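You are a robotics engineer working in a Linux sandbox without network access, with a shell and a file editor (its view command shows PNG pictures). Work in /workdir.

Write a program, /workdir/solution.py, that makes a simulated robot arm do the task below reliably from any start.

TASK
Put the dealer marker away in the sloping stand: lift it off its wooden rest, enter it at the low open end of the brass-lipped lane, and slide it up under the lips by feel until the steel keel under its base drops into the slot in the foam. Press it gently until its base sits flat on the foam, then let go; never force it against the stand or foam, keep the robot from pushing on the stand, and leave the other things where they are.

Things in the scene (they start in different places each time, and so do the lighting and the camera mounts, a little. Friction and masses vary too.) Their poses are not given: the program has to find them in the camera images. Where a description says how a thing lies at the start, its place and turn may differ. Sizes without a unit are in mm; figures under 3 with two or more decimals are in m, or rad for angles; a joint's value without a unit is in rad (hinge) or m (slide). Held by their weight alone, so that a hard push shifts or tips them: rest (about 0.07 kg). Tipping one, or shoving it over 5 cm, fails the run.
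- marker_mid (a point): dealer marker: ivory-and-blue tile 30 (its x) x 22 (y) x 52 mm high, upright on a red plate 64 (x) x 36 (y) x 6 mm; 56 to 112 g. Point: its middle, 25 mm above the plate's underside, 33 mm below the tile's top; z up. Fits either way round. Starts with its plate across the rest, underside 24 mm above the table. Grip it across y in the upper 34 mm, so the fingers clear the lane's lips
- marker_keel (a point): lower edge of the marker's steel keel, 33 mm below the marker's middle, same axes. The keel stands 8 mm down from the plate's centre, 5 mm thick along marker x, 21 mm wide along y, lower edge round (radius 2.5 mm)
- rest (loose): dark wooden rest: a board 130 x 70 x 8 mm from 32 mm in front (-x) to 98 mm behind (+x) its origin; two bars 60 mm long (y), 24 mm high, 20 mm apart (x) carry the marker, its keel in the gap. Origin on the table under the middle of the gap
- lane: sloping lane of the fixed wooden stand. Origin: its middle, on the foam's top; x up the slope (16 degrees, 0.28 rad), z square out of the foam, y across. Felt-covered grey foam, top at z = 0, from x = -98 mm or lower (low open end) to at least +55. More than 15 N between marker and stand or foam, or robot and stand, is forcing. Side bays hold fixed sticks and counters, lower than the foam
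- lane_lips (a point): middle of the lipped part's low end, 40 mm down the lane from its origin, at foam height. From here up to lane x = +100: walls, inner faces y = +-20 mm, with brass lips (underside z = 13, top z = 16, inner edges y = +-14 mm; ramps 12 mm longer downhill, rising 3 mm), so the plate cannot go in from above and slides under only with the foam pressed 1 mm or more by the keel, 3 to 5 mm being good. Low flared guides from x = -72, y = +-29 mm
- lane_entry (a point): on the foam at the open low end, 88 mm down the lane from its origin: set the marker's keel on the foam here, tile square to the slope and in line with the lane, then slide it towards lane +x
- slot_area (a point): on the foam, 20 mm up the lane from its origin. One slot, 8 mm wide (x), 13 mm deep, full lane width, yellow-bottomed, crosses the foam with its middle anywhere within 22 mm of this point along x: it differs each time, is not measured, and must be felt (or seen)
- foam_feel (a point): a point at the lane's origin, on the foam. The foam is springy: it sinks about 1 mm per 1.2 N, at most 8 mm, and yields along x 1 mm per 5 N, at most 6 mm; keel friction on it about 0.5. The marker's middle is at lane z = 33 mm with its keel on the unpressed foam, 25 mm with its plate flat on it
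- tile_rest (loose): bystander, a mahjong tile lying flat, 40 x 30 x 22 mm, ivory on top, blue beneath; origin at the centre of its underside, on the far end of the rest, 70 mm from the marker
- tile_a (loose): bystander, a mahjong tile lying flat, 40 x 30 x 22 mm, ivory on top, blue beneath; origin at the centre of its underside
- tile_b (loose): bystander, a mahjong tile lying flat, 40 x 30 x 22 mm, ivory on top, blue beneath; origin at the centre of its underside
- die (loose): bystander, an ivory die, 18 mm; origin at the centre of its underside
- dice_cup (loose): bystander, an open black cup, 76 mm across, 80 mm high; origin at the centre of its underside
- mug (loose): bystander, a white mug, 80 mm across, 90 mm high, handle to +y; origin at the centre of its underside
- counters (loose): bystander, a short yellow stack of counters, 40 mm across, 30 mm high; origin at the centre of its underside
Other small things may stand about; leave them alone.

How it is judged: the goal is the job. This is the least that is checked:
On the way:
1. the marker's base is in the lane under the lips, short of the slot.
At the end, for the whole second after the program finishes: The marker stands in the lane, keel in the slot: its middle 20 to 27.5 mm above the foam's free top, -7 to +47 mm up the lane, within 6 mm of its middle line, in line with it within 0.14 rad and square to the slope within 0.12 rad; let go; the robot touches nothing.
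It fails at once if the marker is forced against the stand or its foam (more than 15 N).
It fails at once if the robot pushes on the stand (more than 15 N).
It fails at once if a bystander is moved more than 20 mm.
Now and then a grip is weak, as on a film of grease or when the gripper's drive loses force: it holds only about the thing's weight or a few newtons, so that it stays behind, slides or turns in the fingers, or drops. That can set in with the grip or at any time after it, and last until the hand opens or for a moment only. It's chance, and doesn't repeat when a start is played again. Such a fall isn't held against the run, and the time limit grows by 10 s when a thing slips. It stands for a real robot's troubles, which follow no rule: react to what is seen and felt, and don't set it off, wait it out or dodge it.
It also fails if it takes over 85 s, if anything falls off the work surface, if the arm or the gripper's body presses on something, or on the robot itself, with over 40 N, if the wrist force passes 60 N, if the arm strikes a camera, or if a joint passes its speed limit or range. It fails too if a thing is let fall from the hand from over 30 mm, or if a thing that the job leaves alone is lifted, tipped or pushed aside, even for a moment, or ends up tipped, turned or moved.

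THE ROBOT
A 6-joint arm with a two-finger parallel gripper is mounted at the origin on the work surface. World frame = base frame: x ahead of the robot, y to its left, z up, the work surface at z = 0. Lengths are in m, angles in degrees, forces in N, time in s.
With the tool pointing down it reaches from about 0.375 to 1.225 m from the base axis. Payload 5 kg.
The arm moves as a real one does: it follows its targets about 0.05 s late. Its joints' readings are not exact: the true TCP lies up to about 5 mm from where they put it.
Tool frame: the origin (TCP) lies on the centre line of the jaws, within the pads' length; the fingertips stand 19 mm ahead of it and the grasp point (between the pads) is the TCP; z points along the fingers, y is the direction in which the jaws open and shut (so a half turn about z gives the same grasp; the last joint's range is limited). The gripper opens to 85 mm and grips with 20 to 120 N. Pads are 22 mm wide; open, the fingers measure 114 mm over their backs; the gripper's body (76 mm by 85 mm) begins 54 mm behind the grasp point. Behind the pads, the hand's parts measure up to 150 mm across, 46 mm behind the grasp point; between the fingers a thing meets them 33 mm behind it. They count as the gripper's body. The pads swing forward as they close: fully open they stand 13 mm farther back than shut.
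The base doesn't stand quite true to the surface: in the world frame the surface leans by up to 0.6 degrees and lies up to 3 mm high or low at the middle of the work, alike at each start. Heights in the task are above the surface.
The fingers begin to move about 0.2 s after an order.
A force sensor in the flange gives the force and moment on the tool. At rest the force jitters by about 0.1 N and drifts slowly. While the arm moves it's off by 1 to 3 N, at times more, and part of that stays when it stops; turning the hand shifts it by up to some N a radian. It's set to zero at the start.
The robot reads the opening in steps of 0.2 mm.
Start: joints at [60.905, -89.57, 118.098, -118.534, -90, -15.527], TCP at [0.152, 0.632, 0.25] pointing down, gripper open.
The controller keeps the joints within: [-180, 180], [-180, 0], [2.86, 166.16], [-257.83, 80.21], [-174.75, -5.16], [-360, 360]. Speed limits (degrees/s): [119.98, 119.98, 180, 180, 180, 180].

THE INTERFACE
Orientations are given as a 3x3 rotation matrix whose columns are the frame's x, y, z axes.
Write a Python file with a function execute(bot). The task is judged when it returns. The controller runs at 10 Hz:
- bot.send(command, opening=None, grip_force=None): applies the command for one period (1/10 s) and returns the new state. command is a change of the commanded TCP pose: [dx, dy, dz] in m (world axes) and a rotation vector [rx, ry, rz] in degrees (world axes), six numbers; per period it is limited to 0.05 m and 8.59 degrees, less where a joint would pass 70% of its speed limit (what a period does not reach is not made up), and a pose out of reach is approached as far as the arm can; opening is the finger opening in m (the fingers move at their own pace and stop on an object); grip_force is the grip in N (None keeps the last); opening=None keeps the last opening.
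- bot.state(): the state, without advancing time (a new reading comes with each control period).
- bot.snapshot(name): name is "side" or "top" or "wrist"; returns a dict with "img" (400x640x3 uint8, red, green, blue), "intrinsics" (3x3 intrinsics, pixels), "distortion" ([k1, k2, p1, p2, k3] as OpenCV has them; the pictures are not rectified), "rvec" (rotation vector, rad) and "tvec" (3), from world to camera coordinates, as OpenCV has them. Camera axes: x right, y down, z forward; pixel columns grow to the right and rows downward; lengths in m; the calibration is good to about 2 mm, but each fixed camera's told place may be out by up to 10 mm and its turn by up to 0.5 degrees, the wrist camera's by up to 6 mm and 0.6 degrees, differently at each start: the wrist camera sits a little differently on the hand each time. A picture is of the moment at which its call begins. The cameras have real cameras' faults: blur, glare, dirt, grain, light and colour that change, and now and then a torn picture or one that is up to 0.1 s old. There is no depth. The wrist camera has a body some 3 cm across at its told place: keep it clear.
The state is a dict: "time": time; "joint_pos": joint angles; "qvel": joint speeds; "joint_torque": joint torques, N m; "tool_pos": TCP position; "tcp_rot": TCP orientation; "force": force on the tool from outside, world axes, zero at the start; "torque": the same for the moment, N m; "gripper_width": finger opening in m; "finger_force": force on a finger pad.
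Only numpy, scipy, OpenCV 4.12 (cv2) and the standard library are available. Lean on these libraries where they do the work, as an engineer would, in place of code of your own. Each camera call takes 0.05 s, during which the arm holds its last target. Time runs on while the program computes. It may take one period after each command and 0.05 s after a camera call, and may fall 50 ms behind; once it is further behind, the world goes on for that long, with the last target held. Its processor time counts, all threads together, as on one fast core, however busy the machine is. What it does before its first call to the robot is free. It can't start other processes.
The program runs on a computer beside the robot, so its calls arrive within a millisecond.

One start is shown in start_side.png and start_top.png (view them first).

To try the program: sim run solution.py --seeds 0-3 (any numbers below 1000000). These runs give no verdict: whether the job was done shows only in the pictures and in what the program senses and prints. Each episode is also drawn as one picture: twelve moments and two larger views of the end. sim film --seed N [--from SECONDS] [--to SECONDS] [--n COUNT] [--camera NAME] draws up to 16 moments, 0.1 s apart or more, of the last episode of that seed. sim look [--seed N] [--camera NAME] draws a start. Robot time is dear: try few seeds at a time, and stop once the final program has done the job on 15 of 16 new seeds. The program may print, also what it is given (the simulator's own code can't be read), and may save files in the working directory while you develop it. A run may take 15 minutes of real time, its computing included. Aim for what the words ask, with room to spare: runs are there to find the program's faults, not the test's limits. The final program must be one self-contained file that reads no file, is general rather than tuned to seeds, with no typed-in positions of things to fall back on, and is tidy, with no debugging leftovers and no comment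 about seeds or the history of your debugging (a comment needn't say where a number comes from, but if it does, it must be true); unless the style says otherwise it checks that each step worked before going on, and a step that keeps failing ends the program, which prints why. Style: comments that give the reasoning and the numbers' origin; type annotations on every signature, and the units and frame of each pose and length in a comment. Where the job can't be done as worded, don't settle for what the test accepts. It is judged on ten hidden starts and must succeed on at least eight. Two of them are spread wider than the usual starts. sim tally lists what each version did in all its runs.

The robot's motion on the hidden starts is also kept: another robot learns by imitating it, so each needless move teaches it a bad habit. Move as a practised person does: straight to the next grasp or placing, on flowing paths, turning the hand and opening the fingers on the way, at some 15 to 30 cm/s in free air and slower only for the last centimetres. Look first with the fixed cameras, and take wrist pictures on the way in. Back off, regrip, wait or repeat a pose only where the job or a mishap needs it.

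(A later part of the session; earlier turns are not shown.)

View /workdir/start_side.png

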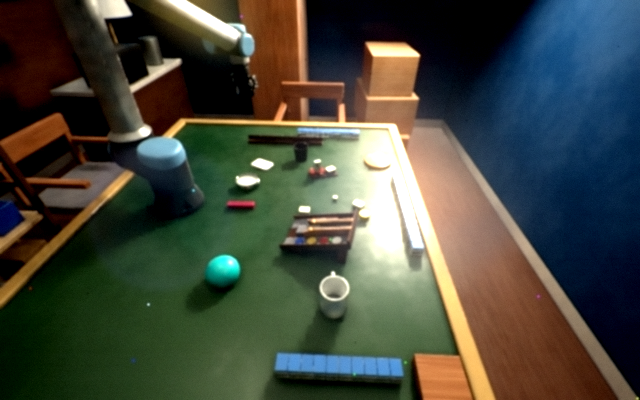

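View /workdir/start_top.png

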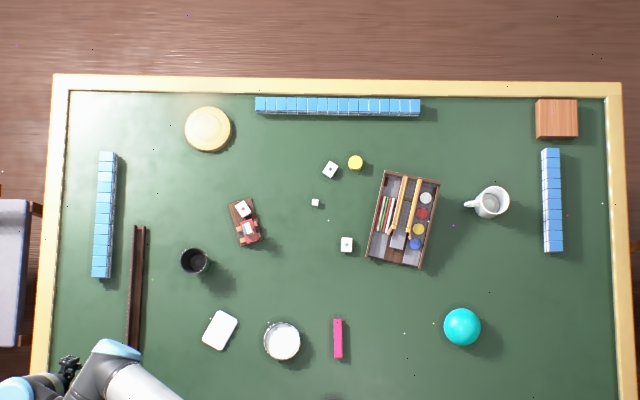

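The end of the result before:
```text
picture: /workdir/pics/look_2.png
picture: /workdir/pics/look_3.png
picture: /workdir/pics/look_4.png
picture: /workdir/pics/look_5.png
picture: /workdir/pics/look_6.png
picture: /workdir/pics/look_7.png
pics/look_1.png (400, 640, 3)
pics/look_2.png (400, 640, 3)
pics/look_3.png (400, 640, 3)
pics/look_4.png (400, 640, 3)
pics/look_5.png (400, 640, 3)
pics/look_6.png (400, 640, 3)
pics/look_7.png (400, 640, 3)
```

```bash
cd /workdir; python3 -c "
import cv2,numpy as np
I=[cv2.imread(f'pics/look_{i}.png') for i in range(2,8)]
cv2.imwrite('dev/m.png',np.vstack([np.hstack(I[i:i+2]) for i in (0,2,4)]))
I=[cv2.imread('start_top.png')]
cv2.imwrite('dev/z.png',cv2.resize(I[0][140:290,200:470],None,fx=5,fy=5,interpolation=cv2.INTER_CUBIC))
"
```

View /workdir/dev/m.png

View /workdir/dev/z.png

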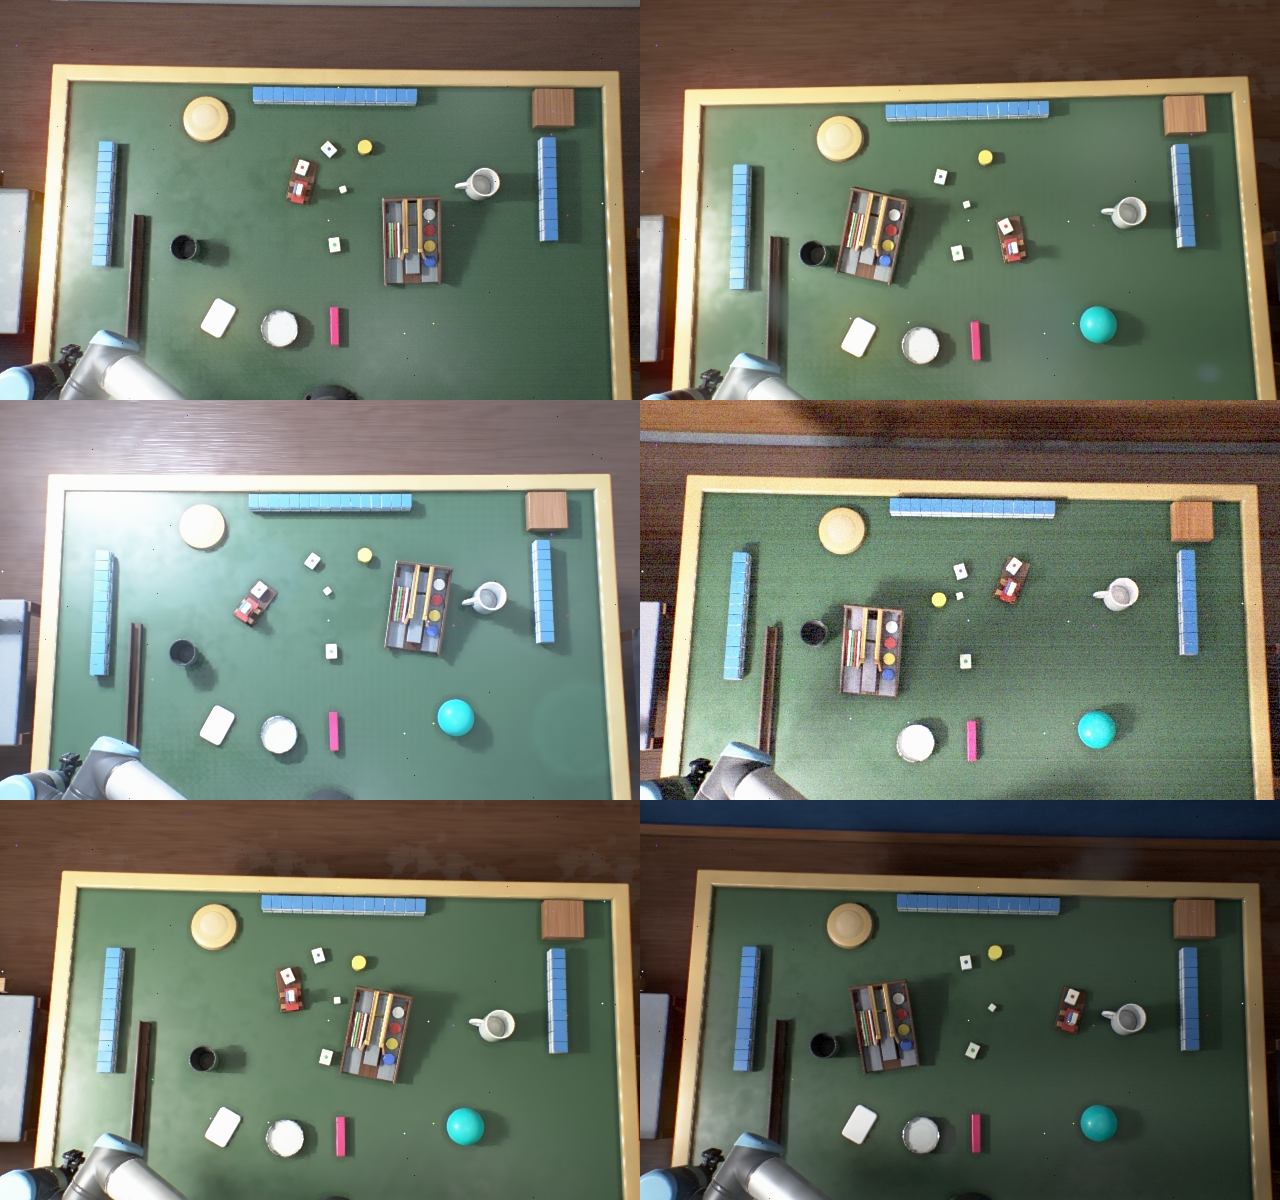

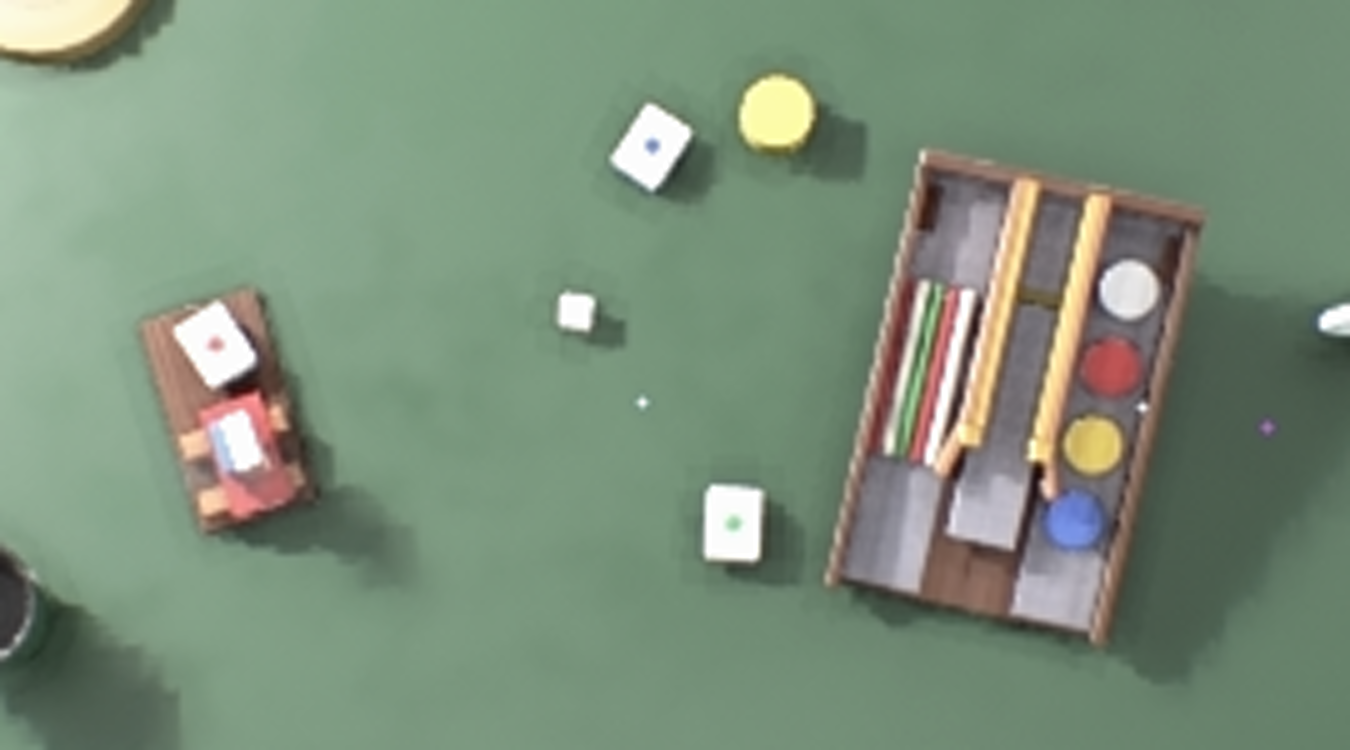

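```bash
cd /workdir; cat > dev/u.py <<'E'
import numpy as np, cv2, pickle
np.set_printoptions(precision=4,suppress=True,linewidth=160)
def ray(s,uv):
    R=cv2.Rodrigues(np.array(s['rvec'],float))[0];C=-R.T@np.array(s['tvec'])
    p=cv2.undistortPoints(np.array([[uv]],float),np.array(s['intrinsics']),np.array(s['distortion']))[0,0]
    return C,R.T@np.r_[p,1]
def onz(s,uv,z):
    C,d=ray(s,uv);return C+d*(z-C[2])/d[2]
E
cd dev; python3 -c "
from u import *
d=pickle.load(open('../data/g0.pkl','rb'))
cv2.imwrite('m.png',np.vstack([np.hstack([d['top']['img'],d['wrist']['img']])[...,::-1],np.hstack([cv2.imread('../start_top.png')]*2)]))
s=d['top']
print(onz(s,(247.5,228),.08),onz(s,(243,209),.03),onz(s,(401,229),.05),onz(s,(412.5,178),.09))
"
```

View /workdir/dev/m.png

```text
[0.5495 0.2381 0.08  ] [0.6102 0.2591 0.03  ] [ 0.5539 -0.1935  0.05  ] [ 0.6936 -0.2224  0.09  ]
```

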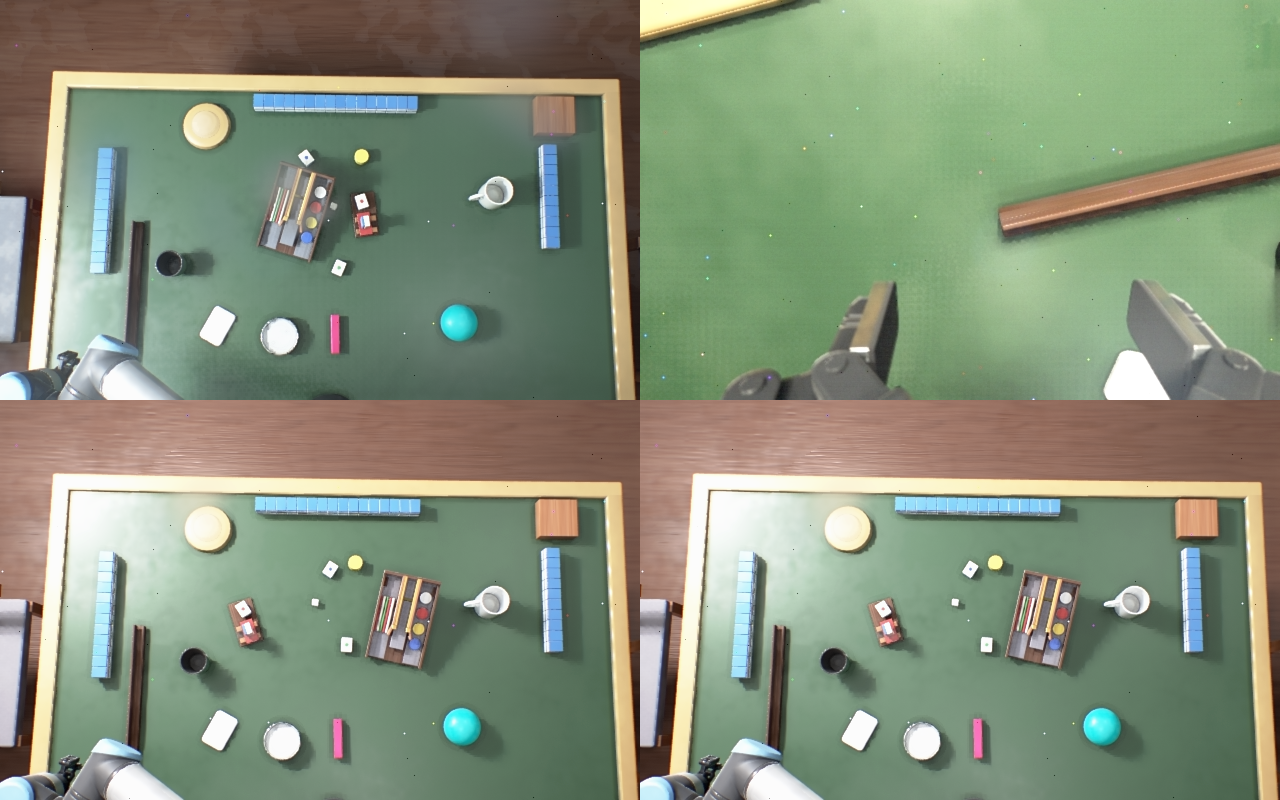

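```bash
cd /workdir; cat > dev/survey.py <<'E'
import pickle, numpy as np, cv2
from scipy.spatial.transform import Rotation as Ro
def onz(s,uv,z):
    R=cv2.Rodrigues(np.array(s['rvec'],float))[0];C=-R.T@np.array(s['tvec'])
    p=cv2.undistortPoints(np.array([[uv]],float),np.array(s['intrinsics']),np.array(s['distortion']))[0,0]
    d=R.T@np.r_[p,1];return C+d*(z-C[2])/d[2]
def execute(bot):
    top=bot.snapshot('top');st=bot.state()
    P=st['tool_pos'].copy();R=st['tcp_rot'].copy();out=[];log=[]
    def go(p,Rt,op=None):
        nonlocal P,R
        n=int(max(np.linalg.norm(p-P)/.02,np.degrees(Ro.from_matrix(Rt@R.T).magnitude())/4,2))+2
        rv=Ro.from_matrix(Rt@R.T).as_rotvec(degrees=True);d=p-P
        s=np.diff((1-np.cos(np.linspace(0,np.pi,n+1)))/2)
        for k in s: log.append(bot.send(np.r_[d*k,rv*k],op))
        P=p.copy();R=Rt
        for i in range(4): log.append(bot.send(np.zeros(6)))
        s=bot.snapshot('wrist');s['state']=bot.state();out.append(s)
        print(P-s['state']['tool_pos'],s['state']['force'])
    def T(yaw,tilt=0,roll=0): return Ro.from_euler('ZYX',[yaw,-tilt,roll],degrees=True).as_matrix()@np.diag([1,-1,-1.])
    L=onz(top,(298,208),.06);M=onz(top,(365.5,222),.08);print(L,M)
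    y=-17
    ex=np.array([np.cos(np.radians(y)),np.sin(np.radians(y)),0]);ey=np.cross([0,0,1],ex);ez=np.array([0,0,1.])
    go(L+.19*ez,T(y))
    go(L+.14*ez-.1*ex,T(y,16))
    go(L+.11*ez-.1*ex,T(y,30))
    go(L+.13*ez+.1*ey-.03*ex,T(y,5,-25))
    go(L+.13*ez-.1*ey-.03*ex,T(y,5,25))
    go(L+.12*ez+.04*ex,T(y,-10))
    go(L+.09*ez-.1*ex,T(y,16))
    go(L+.06*ez-.09*ex,T(y,16))
    go(L+.15*ez-.09*ex,T(y,16))
    go(M+.15*ez,T(8))
    go(M+.08*ez,T(8))
    go(M+.08*ez+[0,-.05,0],T(8,0,25))
    go(M+.045*ez,T(8))
    go(M+.07*ez,T(8),.022)
    go(M+.07*ez,T(8),.045)
    pickle.dump((out,log),open('/workdir/data/s0.pkl','wb'))
E
sim run dev/survey.py --seeds 0; cd dev; python3 -c "
from u import *
o,l=pickle.load(open('../data/s0.pkl','rb'))
I=[s['img'][...,::-1] for s in o]+[o[0]['img']*0]
cv2.imwrite('m.png',np.vstack([np.hstack(I[i:i+2]) for i in (0,2,4,6)]))
cv2.imwrite('z.png',np.vstack([np.hstack(I[i:i+2]) for i in (9,11,13)]))
"
```

View /workdir/dev/m.png

View /workdir/dev/z.png

```text
seed 0: ran (22.4 s)
  peaks (forces smoothed over 0.04 s; joint_speed as a share of its limit): {'wrist_N': 2.57, 'joint_speed': 0.46}
  printed:
    [0.61008577 0.09933163 0.06      ] [ 0.56921203 -0.09124962  0.08      ]
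    [4.00698821e-06 7.48799792e-07 8.45658938e-06] [  6.91631117 -11.07208404  -0.15288612]
    [ 3.23254412e-06 -1.91119607e-06  4.00040176e-06] [  7.22509451 -11.08980278   2.90537825]
    [-2.20741247e-06  2.90067541e-07  2.80294727e-06] [  6.4347182  -11.06013392   4.63633903]
    [-1.09954249e-06 -5.98323244e-07  8.40558793e-07] [  7.07699354 -12.00387043   0.17252927]
    [2.05847024e-06 6.37819709e-07 6.50349244e-06] [  7.51484366 -10.84349943   1.2413533 ]
    [ 5.50267878e-07 -5.88216339e-06  4.91164126e-06] [  6.67871074 -11.35913599  -1.45753721]
    [ 2.52474835e-06 -2.54308144e-06  3.99562308e-06] [  7.42574646 -11.24786686   2.14790392]
    [-1.08855979e-06  1.08302128e-06  3.82424293e-06] [  7.49057584 -11.25356824   2.84431431]
    [1.06134709e-06 4.17763639e-06 6.73402083e-06] [  7.09032844 -10.87930346   2.37955543]
    [-1.19181539e-06 -3.87784177e-06  8.83532668e-06] [ 7.62989771 -6.94556915 -0.22122983]
    [7.91201341e-07 2.94240827e-07 1.02042651e-05] [ 7.47511249 -6.84910641 -0.16048138]
    [2.25665248e-06 3.43082528e-06 2.49989326e-06] [ 7.38554407 -6.44489366  0.29233562]
    [-1.91514265e-06 -2.57942622e-06  4.26503724e-06] [ 7.16046167 -7.78231535 -0.05112284]
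    [ 5.53776729e-06 -1.12784755e-06  8.95696978e-06] [ 7.26488017 -7.02797341 -0.31146798]
    [ 3.12779530e-06 -3.31314285e-06  9.67637978e-06] [ 7.10450404 -6.95002121 -0.10213262]
seed 0 drawn, picture: /workdir/pics/film_3_0.png
1 run
```

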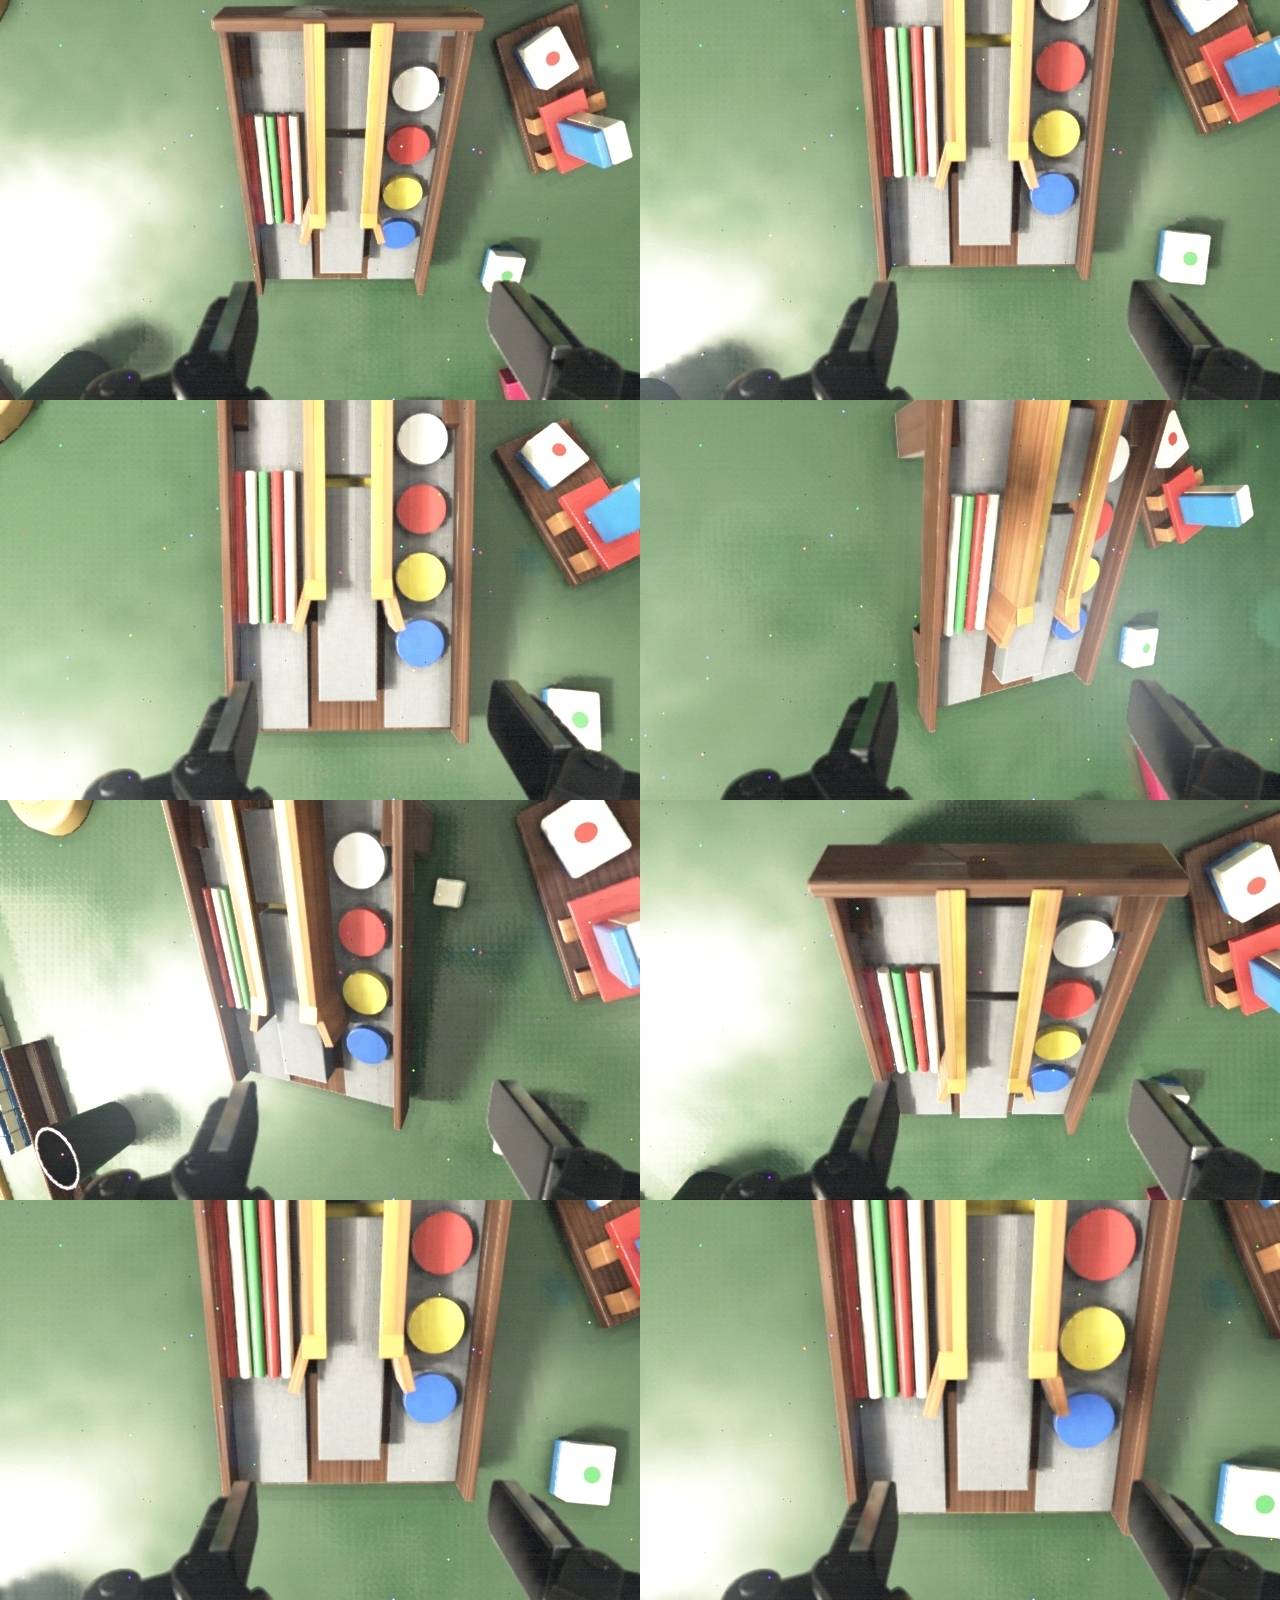

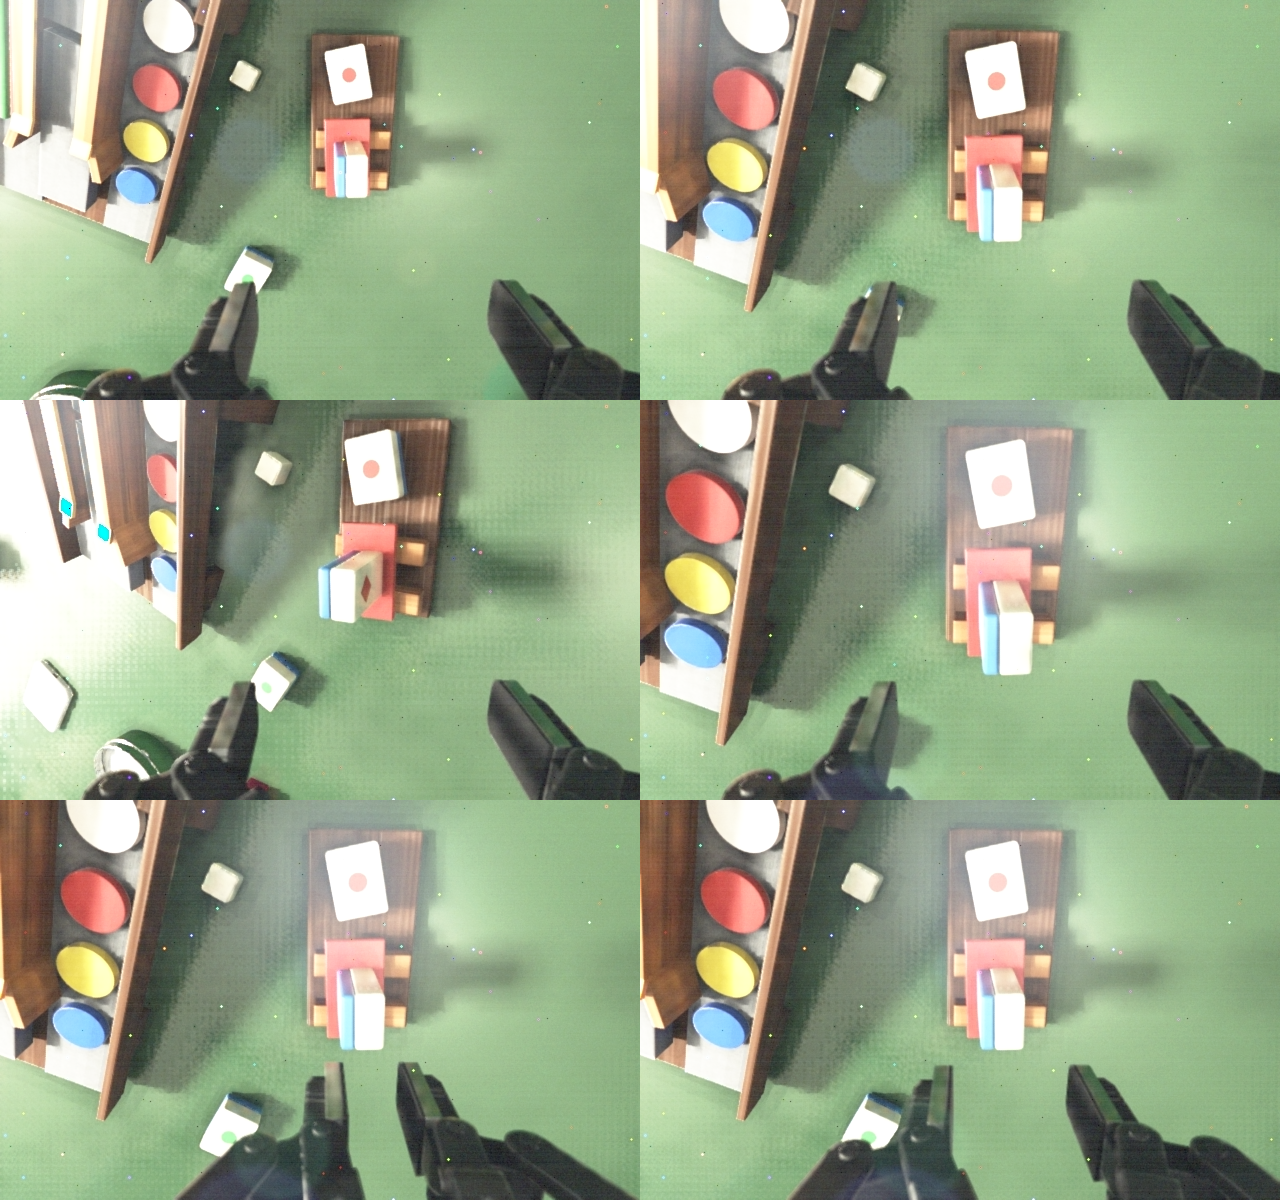

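```bash
cd /workdir/dev; python3 -c "
from u import *
o,l=pickle.load(open('../data/s0.pkl','rb'))
I=[s['img'][...,::-1] for s in o]
z=lambda i,x,y,w,h,f: cv2.resize(I[i][y:y+h,x:x+w],None,fx=f,fy=f,interpolation=cv2.INTER_CUBIC)
cv2.imwrite('m.png',np.hstack([z(0,200,0,300,320,3),z(3,240,0,260,320,3)]))
cv2.imwrite('z.png',np.hstack([z(7,200,0,320,320,3),z(4,150,0,280,320,3)]))
cv2.imwrite('y.png',np.hstack([z(12,290,120,150,170,5),z(11,300,100,150,170,5)]))
for s in o[:3]:
  R=cv2.Rodrigues(np.array(s['rvec']))[0];C=-R.T@s['tvec'];T=s['state']['tcp_rot'];print(T.T@(C-s['state']['tool_pos']),T.T@R.T)
for s in l[:45]: print(round(s['time'],2),s['tool_pos'],s['force'],s['torque'])
"
```

View /workdir/dev/m.png

View /workdir/dev/z.png

View /workdir/dev/y.png

```text
[ 0.0836 -0.0153 -0.1239] [[ 0.0005 -0.9454 -0.326 ]
 [ 1.      0.0004  0.0003]
 [-0.0002 -0.326   0.9454]]
[ 0.0836 -0.0153 -0.1239] [[ 0.0005 -0.9454 -0.326 ]
 [ 1.      0.0004  0.0003]
 [-0.0002 -0.326   0.9454]]
[ 0.0835 -0.0153 -0.1239] [[ 0.0005 -0.9454 -0.3261]
 [ 1.      0.0004  0.0003]
 [-0.0002 -0.3261  0.9454]]
0.15 [0.1529 0.6314 0.2503] [-0.0945  0.3442 -0.0201] [ 0.0034  0.0139 -0.0014]
0.25 [0.1546 0.6294 0.2503] [-0.2695  0.0938 -0.2755] [0.0006 0.0024 0.0073]
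0.35 [0.1579 0.6256 0.2503] [-0.1674  1.4873  0.5916] [0.013  0.0121 0.0115]
0.45 [0.1629 0.6198 0.2503] [0.3476 0.2522 0.5122] [ 0.0099 -0.0054 -0.0098]
0.55 [0.1694 0.6122 0.2503] [ 0.0486  0.4576 -1.2219] [ 0.0335 -0.0114 -0.0144]
0.65 [0.1775 0.6028 0.2503] [0.22   1.3235 0.2482] [ 0.0222 -0.0377  0.0066]
0.75 [0.187  0.5917 0.2503] [-0.5632 -0.638   0.8295] [ 0.0227 -0.034  -0.0294]
0.85 [0.198  0.5791 0.2503] [ 1.5911 -1.2246  0.1644] [ 0.0023 -0.0709  0.0043]
0.95 [0.2102 0.5648 0.2503] [ 0.9813 -1.3361 -0.7509] [-0.0022 -0.0654 -0.0159]
1.05 [0.2237 0.5491 0.2503] [ 1.9528 -0.2409  0.1123] [-0.0055 -0.1064 -0.0072]
1.15 [0.2383 0.5321 0.2503] [ 3.2574 -0.5586 -0.2164] [-0.0353 -0.1098 -0.0021]
1.25 [0.254  0.5139 0.2503] [ 2.5369 -0.8442  0.0582] [-0.0493 -0.1277 -0.0089]
1.35 [0.2705 0.4947 0.2503] [ 2.8985 -0.251  -1.8533] [-0.0509 -0.1258 -0.0084]
1.45 [0.2879 0.4745 0.2503] [ 3.8117 -2.9368 -0.2302] [-0.0531 -0.1626 -0.0199]
1.55 [0.306  0.4535 0.2503] [ 4.2268 -0.9714  0.1049] [-0.0647 -0.1713 -0.0317]
1.65 [0.3245 0.4319 0.2503] [ 5.3749 -1.047   1.0096] [-0.0833 -0.208  -0.029 ]
1.75 [0.3435 0.4098 0.2502] [ 5.3467 -1.5806 -0.836 ] [-0.0942 -0.1929 -0.0209]
1.85 [0.3628 0.3874 0.2502] [ 6.7738 -3.4496 -0.8207] [-0.1172 -0.2297 -0.0456]
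1.95 [0.3822 0.3649 0.2502] [ 7.9985 -3.653  -0.8533] [-0.1328 -0.2403 -0.0579]
2.05 [0.4015 0.3423 0.2502] [ 8.1775 -4.2331  0.0659] [-0.1597 -0.2421 -0.0534]
2.15 [0.4208 0.3199 0.2502] [ 5.7376 -3.8736 -0.8337] [-0.1587 -0.2608 -0.0585]
2.25 [0.4397 0.2978 0.2502] [ 7.3867 -5.5362  1.0141] [-0.1778 -0.2464 -0.0553]
2.35 [0.4583 0.2763 0.2501] [ 7.2791 -6.1571 -0.6967] [-0.2346 -0.2665 -0.0589]
2.45 [0.4762 0.2553 0.2501] [ 6.9451 -5.478  -0.6113] [-0.2311 -0.2681 -0.0722]
2.55 [0.4935 0.2352 0.2501] [ 7.2012 -7.3253 -0.2637] [-0.2696 -0.2844 -0.0625]
2.65 [0.51   0.216  0.2501] [ 7.9306 -7.8721 -0.0673] [-0.2866 -0.271  -0.0859]
2.75 [0.5256 0.1978 0.2501] [ 8.0034 -7.1604 -1.4029] [-0.3114 -0.28   -0.0921]
2.85 [0.5401 0.1809 0.2501] [  7.7279 -10.0399   0.5789] [-0.3019 -0.2704 -0.0864]
2.95 [0.5535 0.1653 0.2501] [ 8.0246 -9.1038  0.6248] [-0.3262 -0.2666 -0.1048]
3.05 [0.5656 0.1512 0.25  ] [  7.5099 -10.7184   0.7645] [-0.3581 -0.2704 -0.1056]
3.15 [0.5764 0.1386 0.25  ] [  7.6915 -10.0084  -0.7886] [-0.3681 -0.2497 -0.1083]
3.25 [0.5858 0.1276 0.25  ] [  7.4865 -10.7756   0.4394] [-0.3615 -0.2643 -0.0928]
3.35 [0.5937 0.1184 0.2501] [  6.8107 -11.8321   0.3311] [-0.3915 -0.2377 -0.1064]
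3.45 [0.6002 0.1109 0.25  ] [  6.6898 -10.8158   0.6198] [-0.394  -0.2227 -0.1129]
3.55 [0.605  0.1053 0.25  ] [  7.385  -11.4927  -0.7824] [-0.3716 -0.2487 -0.1037]
3.65 [0.6082 0.1015 0.25  ] [  6.7588 -11.1909  -0.6511] [-0.3946 -0.2413 -0.1212]
3.75 [0.6098 0.0997 0.25  ] [  7.1449 -11.0136  -0.8306] [-0.3791 -0.2517 -0.1038]
3.85 [0.6101 0.0993 0.25  ] [  6.9057 -11.211   -0.2881] [-0.4028 -0.2325 -0.1211]
3.95 [0.6101 0.0993 0.25  ] [  7.0434 -11.133   -0.3865] [-0.3839 -0.2366 -0.1158]
4.05 [0.6101 0.0993 0.25  ] [  6.9742 -11.2891  -0.5303] [-0.3812 -0.2417 -0.1141]
4.15 [0.6101 0.0993 0.25  ] [  6.5995 -10.8219  -0.1553] [-0.3834 -0.2339 -0.1182]
4.3 [0.6079 0.1    0.2488] [  7.9661 -11.6428   0.3158] [-0.397  -0.2946 -0.1244]
4.4 [0.599  0.1027 0.2442] [  7.1167 -11.1094   0.8266] [-0.4073 -0.2898 -0.1239]
4.5 [0.5825 0.1078 0.2355] [  8.1654 -11.5016   0.3234] [-0.3521 -0.1668 -0.1512]
4.6 [0.5619 0.1141 0.2247] [  8.5912 -10.6615   1.3979] [-0.2896 -0.0113 -0.1717]
```

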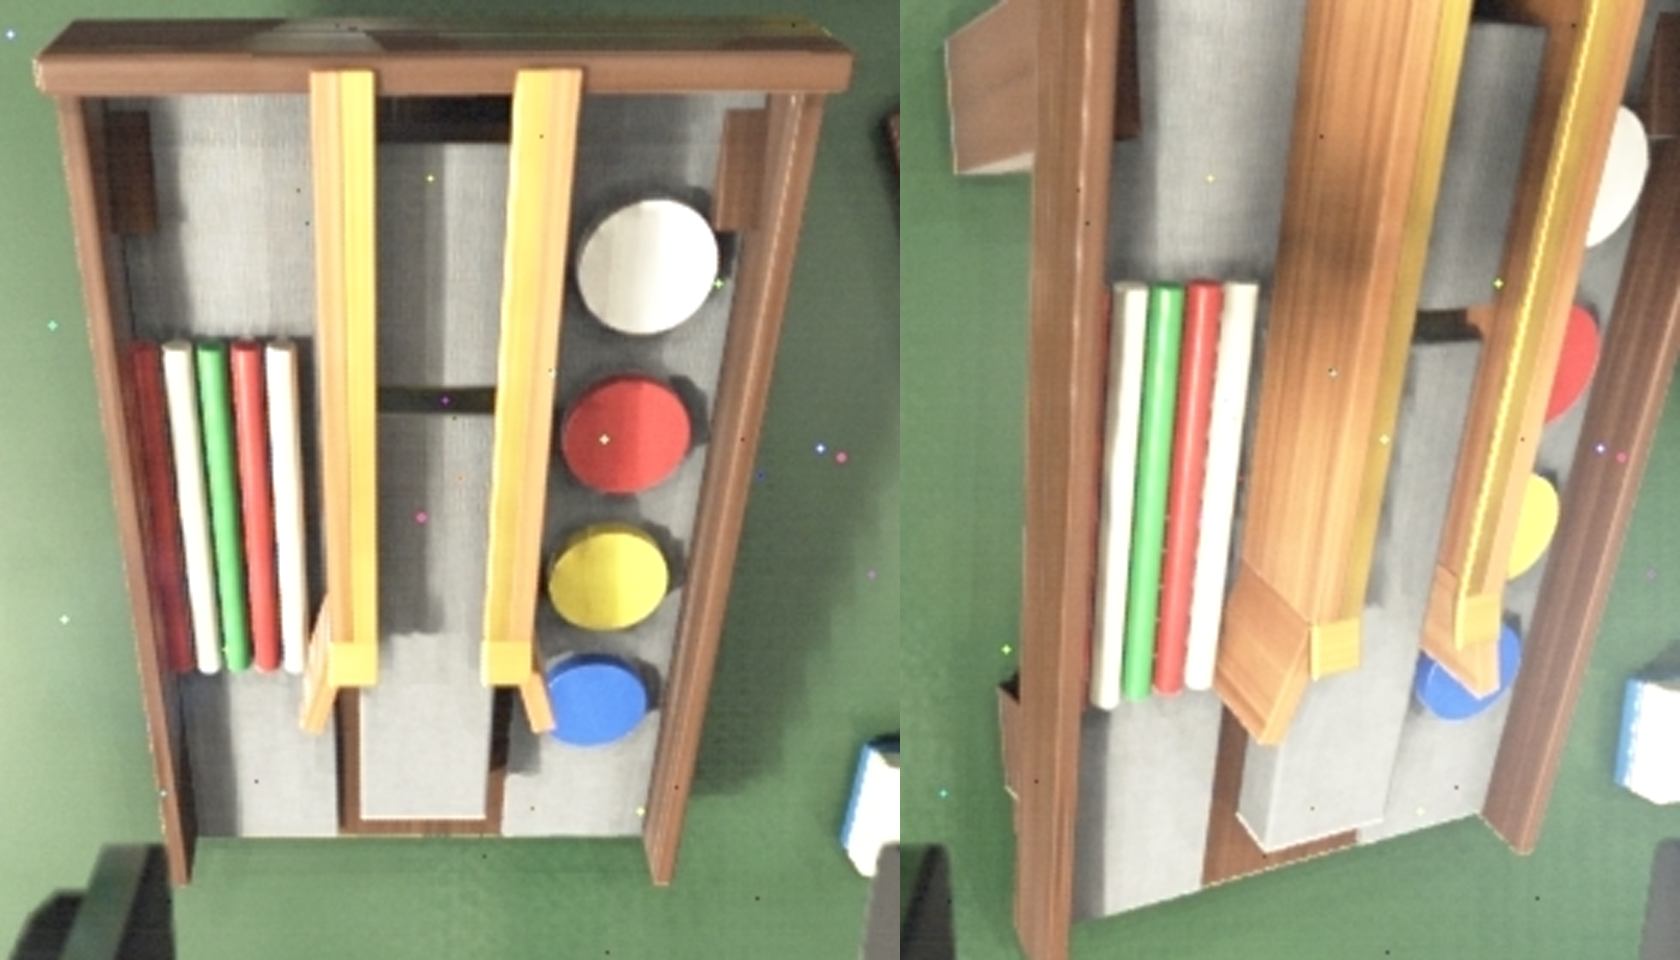

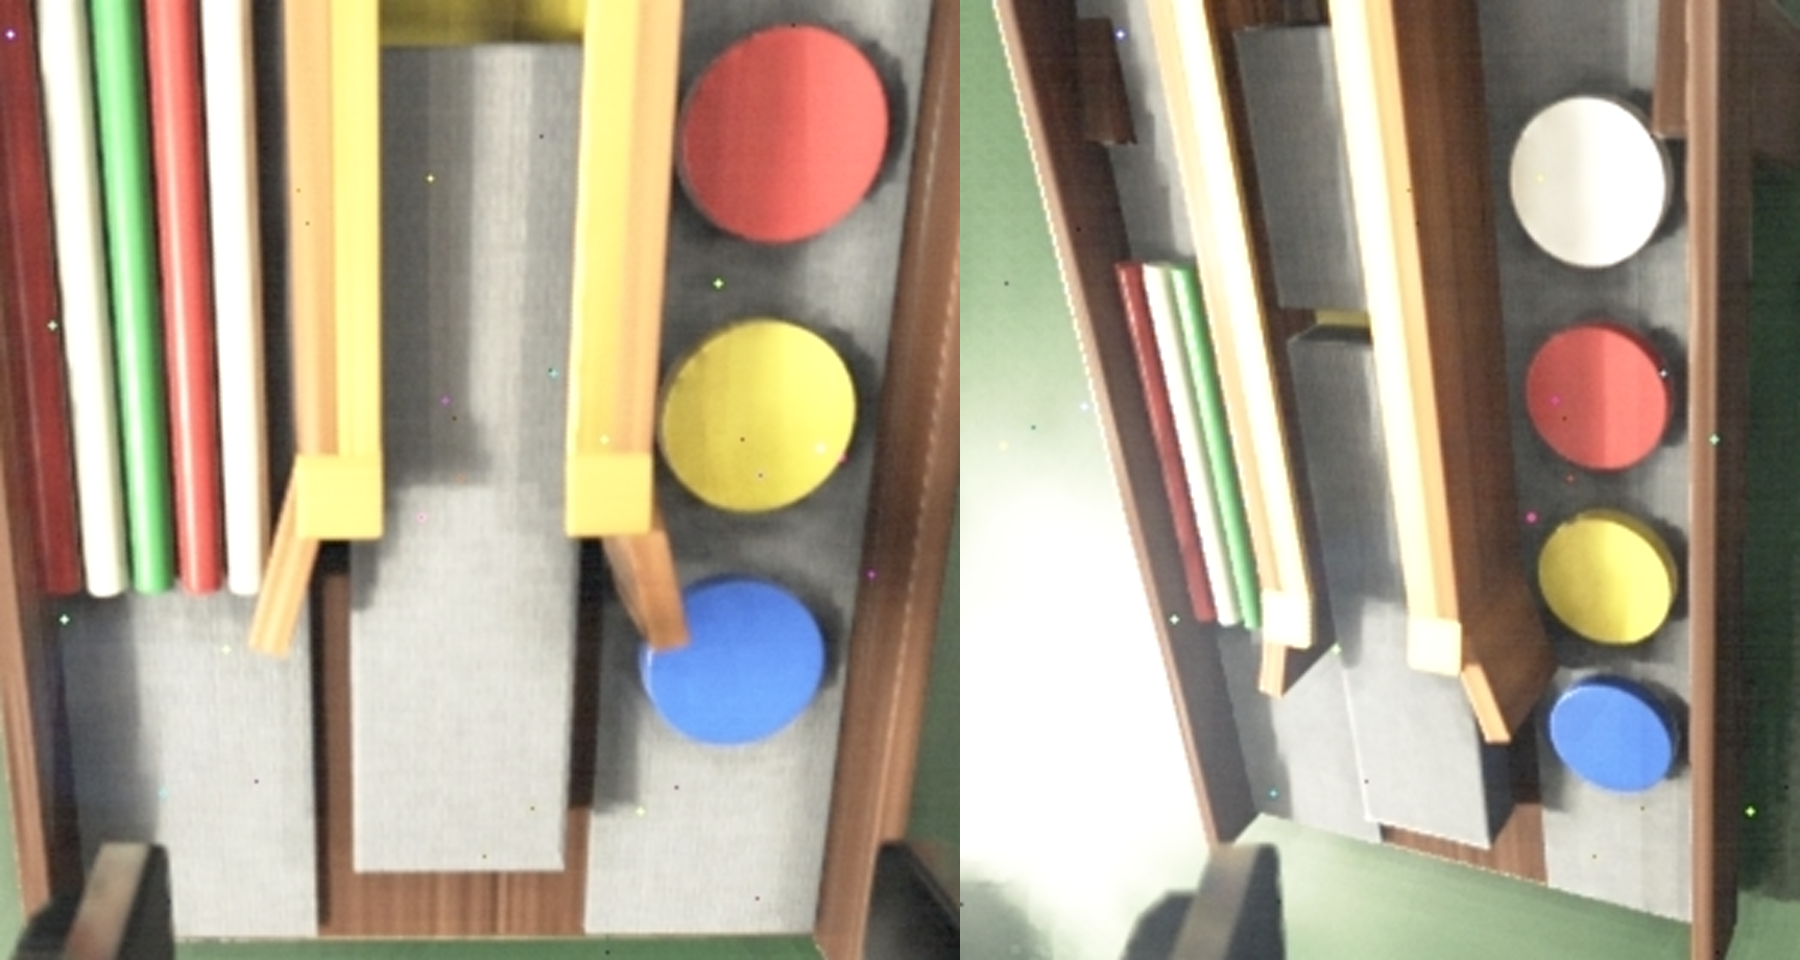

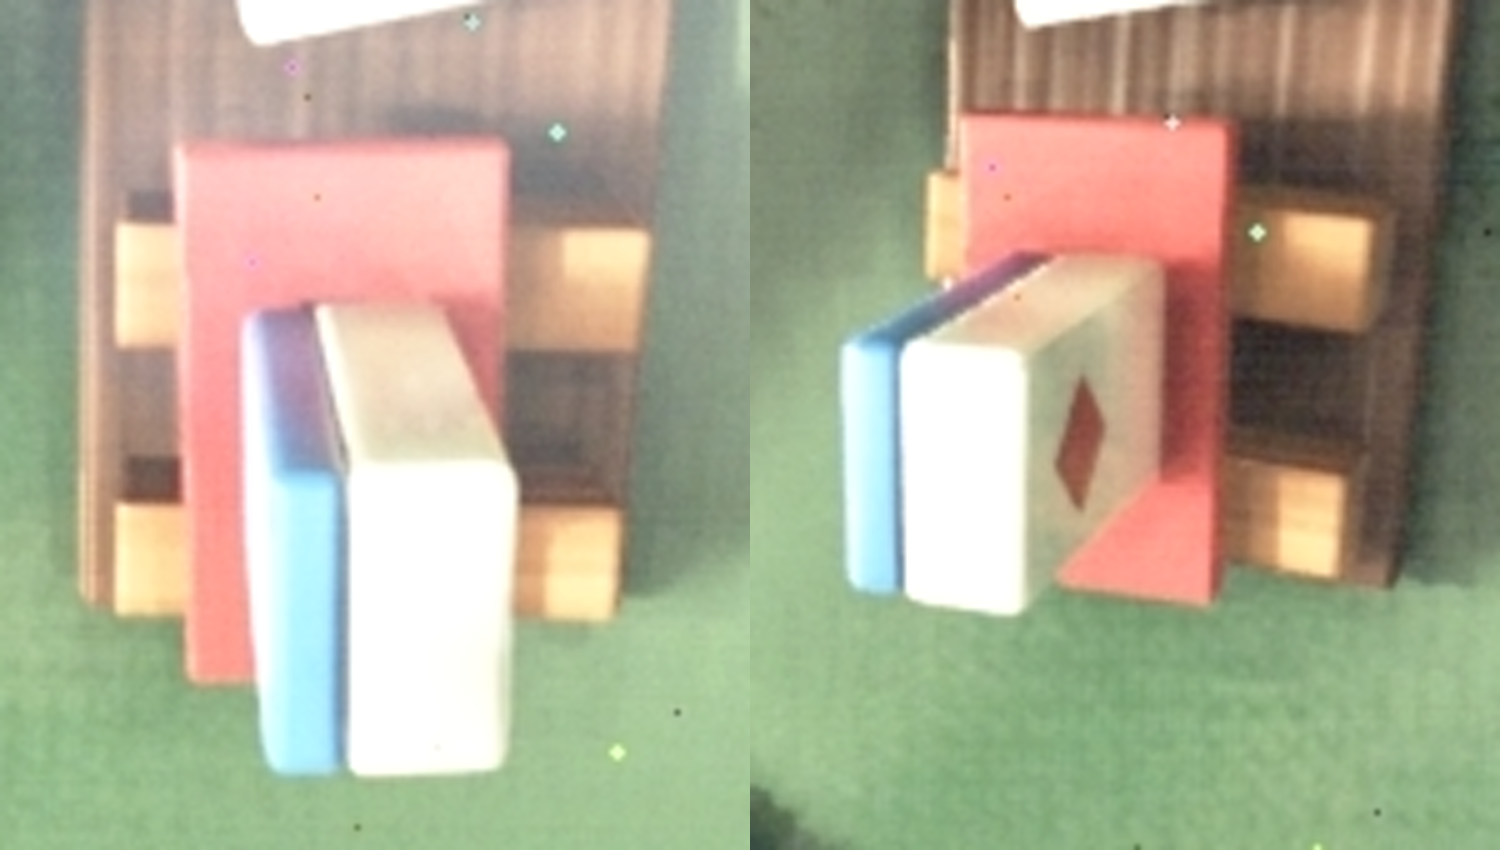

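```bash
cd /workdir/dev; cat > tri.py <<'E'
from u import *
from scipy.spatial.transform import Rotation as Ro
o,l=pickle.load(open('../data/s0.pkl','rb'))
off={0:200,4:150-320,7:200,3:240-300}
P={'white':{0:(648,266),4:(1588,182)},'red':{0:(627,434),4:(1598,397),7:(785,133)},'yel':{0:(609,580),4:(1606,580),7:(760,416)},'blue':{0:(596,701),4:(1610,735),7:(733,662)},
'rLi':{0:(377,686),4:(1311,645),7:(382,538),3:(1360,667)},'rRi':{0:(483,685),4:(1412,668),7:(567,535)},'rRo':{0:(532,685),4:(1462,673),7:(651,535)},
'rLo':{0:(329,686),7:(298,538),3:(1311,675)},
'fL':{0:(361,818),4:(1367,820),7:(355,870),3:(1266,850)},'fR':{0:(486,818),4:(1488,847),7:(563,870),3:(1383,820)},
'gT':{0:(211,344),4:(1182,266),3:(1167,286)},'gB':{0:(238,670),4:(1252,626),7:(151,592),3:(1137,698)},
'rT':{0:(246,344),3:(1206,284)},'rB':{0:(268,670),7:(201,592),3:(1168,694)},
'wT':{0:(281,344),3:(1242,284)},'w2T':{0:(176,344),3:(1131,286),4:(1157,266)},
'wallRend':{0:(662,884),3:(1522,853)},'wallLend':{0:(180,884),4:(1215,846)},
'guideL':{0:(312,733),7:(268,655),3:(1268,742),4:(1272,695)},'guideR':{0:(543,732),7:(672,647),4:(1498,741)},
'floorL':{0:(338,834),7:(319,936),3:(1200,887)},'floorR':{0:(503,835),7:(585,934),4:(1547,886)},
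'fTopR':{0:(515,143),3:(1545,28)}}
X={}
for k,v in P.items():
    A=np.zeros((3,3));b=np.zeros(3);rs=[]
    for i,(u,w) in v.items():
        C,d=ray(o[i],((u+.5)/3-.5+off[i],(w+.5)/3-.5));d/=np.linalg.norm(d);M=np.eye(3)-np.outer(d,d);A+=M;b+=M@C;rs.append((M,C))
    X[k]=np.linalg.solve(A,b);print(k,X[k],[round(np.linalg.norm(M@(X[k]-C))*1e3,1) for M,C in rs])
d=X['white']-X['blue'];yaw=np.arctan2(d[1],d[0]);print(np.degrees(yaw))
R=Ro.from_euler('ZY',[yaw,-.28]).as_matrix();O=(X['rLi']+X['rRi'])/2-R@[-.052,0,.019];print(O)
for k in X: print(k,(R.T@(X[k]-O)*1e3).round(1))
for i,pts in {0:[(35,60),(852,60),(40,92),(850,92),(343,70),(550,70),(437,415),(437,388)]}.items():
  for z in (.016,0):
   for u,w in pts:
    C,d=ray(o[i],((u+.5)/3-.5+off[i],(w+.5)/3-.5));C=R.T@(C-O);d=R.T@d;print((u,w),((C+d*(z-C[2])/d[2])*1e3).round(1))
E
python3 tri.py
```

```text
white [0.6509 0.0353 0.0768] [np.float64(0.1), np.float64(0.1)]
red [0.6096 0.0475 0.0655] [np.float64(0.3), np.float64(0.6), np.float64(0.6)]
yel [0.5676 0.0599 0.0536] [np.float64(0.7), np.float64(0.5), np.float64(0.6)]
blue [0.5263 0.0724 0.0414] [np.float64(0.5), np.float64(0.1), np.float64(0.5)]
rLi [0.5672 0.1275 0.0795] [np.float64(1.0), np.float64(0.7), np.float64(0.7), np.float64(0.1)]
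rRi [0.5592 0.1009 0.0801] [np.float64(0.7), np.float64(0.8), np.float64(1.0)]
rRo [0.5558 0.0886 0.0797] [np.float64(0.9), np.float64(0.6), np.float64(0.7)]
rLo [0.5712 0.1399 0.08  ] [np.float64(0.8), np.float64(0.7), np.float64(0.5)]
fL [0.5094 0.1502 0.0427] [np.float64(0.7), np.float64(0.7), np.float64(0.9), np.float64(0.2)]
fR [0.4987 0.1139 0.043 ] [np.float64(0.5), np.float64(0.3), np.float64(0.7), np.float64(0.6)]
gT [0.6628 0.142  0.0707] [np.float64(0.3), np.float64(0.3), np.float64(0.1)]
gB [0.569  0.1701 0.0452] [np.float64(0.6), np.float64(0.3), np.float64(0.9), np.float64(0.4)]
rT [0.6604 0.1335 0.0709] [np.float64(0.2), np.float64(0.2)]
rB [0.5663 0.1619 0.0453] [np.float64(0.4), np.float64(1.1), np.float64(0.8)]
wT [0.6577 0.1253 0.0706] [np.float64(0.4), np.float64(0.4)]
w2T [0.6652 0.1498 0.0704] [np.float64(0.5), np.float64(0.4), np.float64(0.6)]
wallRend [0.4528 0.0665 0.0339] [np.float64(0.1), np.float64(0.1)]
wallLend [0.4995 0.2152 0.0342] [np.float64(1.0), np.float64(1.0)]
guideL [0.5543 0.1506 0.0689] [np.float64(0.9), np.float64(0.8), np.float64(0.4), np.float64(0.4)]
guideR [0.5367 0.0888 0.0705] [np.float64(1.2), np.float64(1.1), np.float64(0.8)]
floorL [0.4924 0.164  0.019 ] [np.float64(0.5), np.float64(0.7), np.float64(0.3)]
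floorR [0.4769 0.1116 0.0197] [np.float64(0.5), np.float64(0.6), np.float64(0.3)]
fTopR [0.6871 0.0609 0.1002] [np.float64(0.2), np.float64(0.2)]
-16.596946828749147
[0.6161 0.0984 0.0759]
white [ 49.6 -50.6 -13.3]
red [  5.1 -50.7 -12.3]
yel [-40.3 -50.8 -11.6]
blue [-85.1 -50.6 -11.4]
rLi [-52.1  13.9  18.7]
rRi [-51.9 -13.9  19.3]
rRo [-51.8 -26.6  18.9]
rLo [-51.6  26.9  19.2]
fL [-121.7   19.2    0.5]
fR [-121.5  -18.7    0.7]
gT [ 29.7  55.1 -13.9]
gB [-71.6  55.2 -11.4]
rT [ 29.8  46.3 -13.7]
rB [-71.7  46.6 -11.2]
wT [ 29.5  37.6 -13.9]
w2T [ 29.6  63.3 -14.2]
wallRend [-153.2  -77.3    0.4]
wallLend [-151.    78.6    0. ]
guideL [-73.2  32.3  13.8]
guideR [-72.  -31.9  15.1]
floorL [-147.6   27.5  -16.8]
floorR [-147.4  -27.1  -16.1]
fTopR [ 82.4 -15.7   1.6]
(35, 60) [103.   79.5  16. ]
(852, 60) [101.9 -78.1  16. ]
(40, 92) [97.1 79.5 16. ]
(850, 92) [ 96. -79.  16.]
(343, 70) [100.8  20.2  16. ]
(550, 70) [100.5 -20.   16. ]
(437, 415) [25.7  0.3 16. ]
(437, 388) [32.5  0.4 16. ]
(35, 60) [99.5 83.7  0. ]
(852, 60) [ 98.4 -84.1   0. ]
(40, 92) [93.2 83.7  0. ]
(850, 92) [ 92.1 -85.    0. ]
(343, 70) [97.2 20.6  0. ]
(550, 70) [ 96.9 -22.1   0. ]
(437, 415) [17.2 -0.6  0. ]
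(437, 388) [24.5 -0.4  0. ]
```

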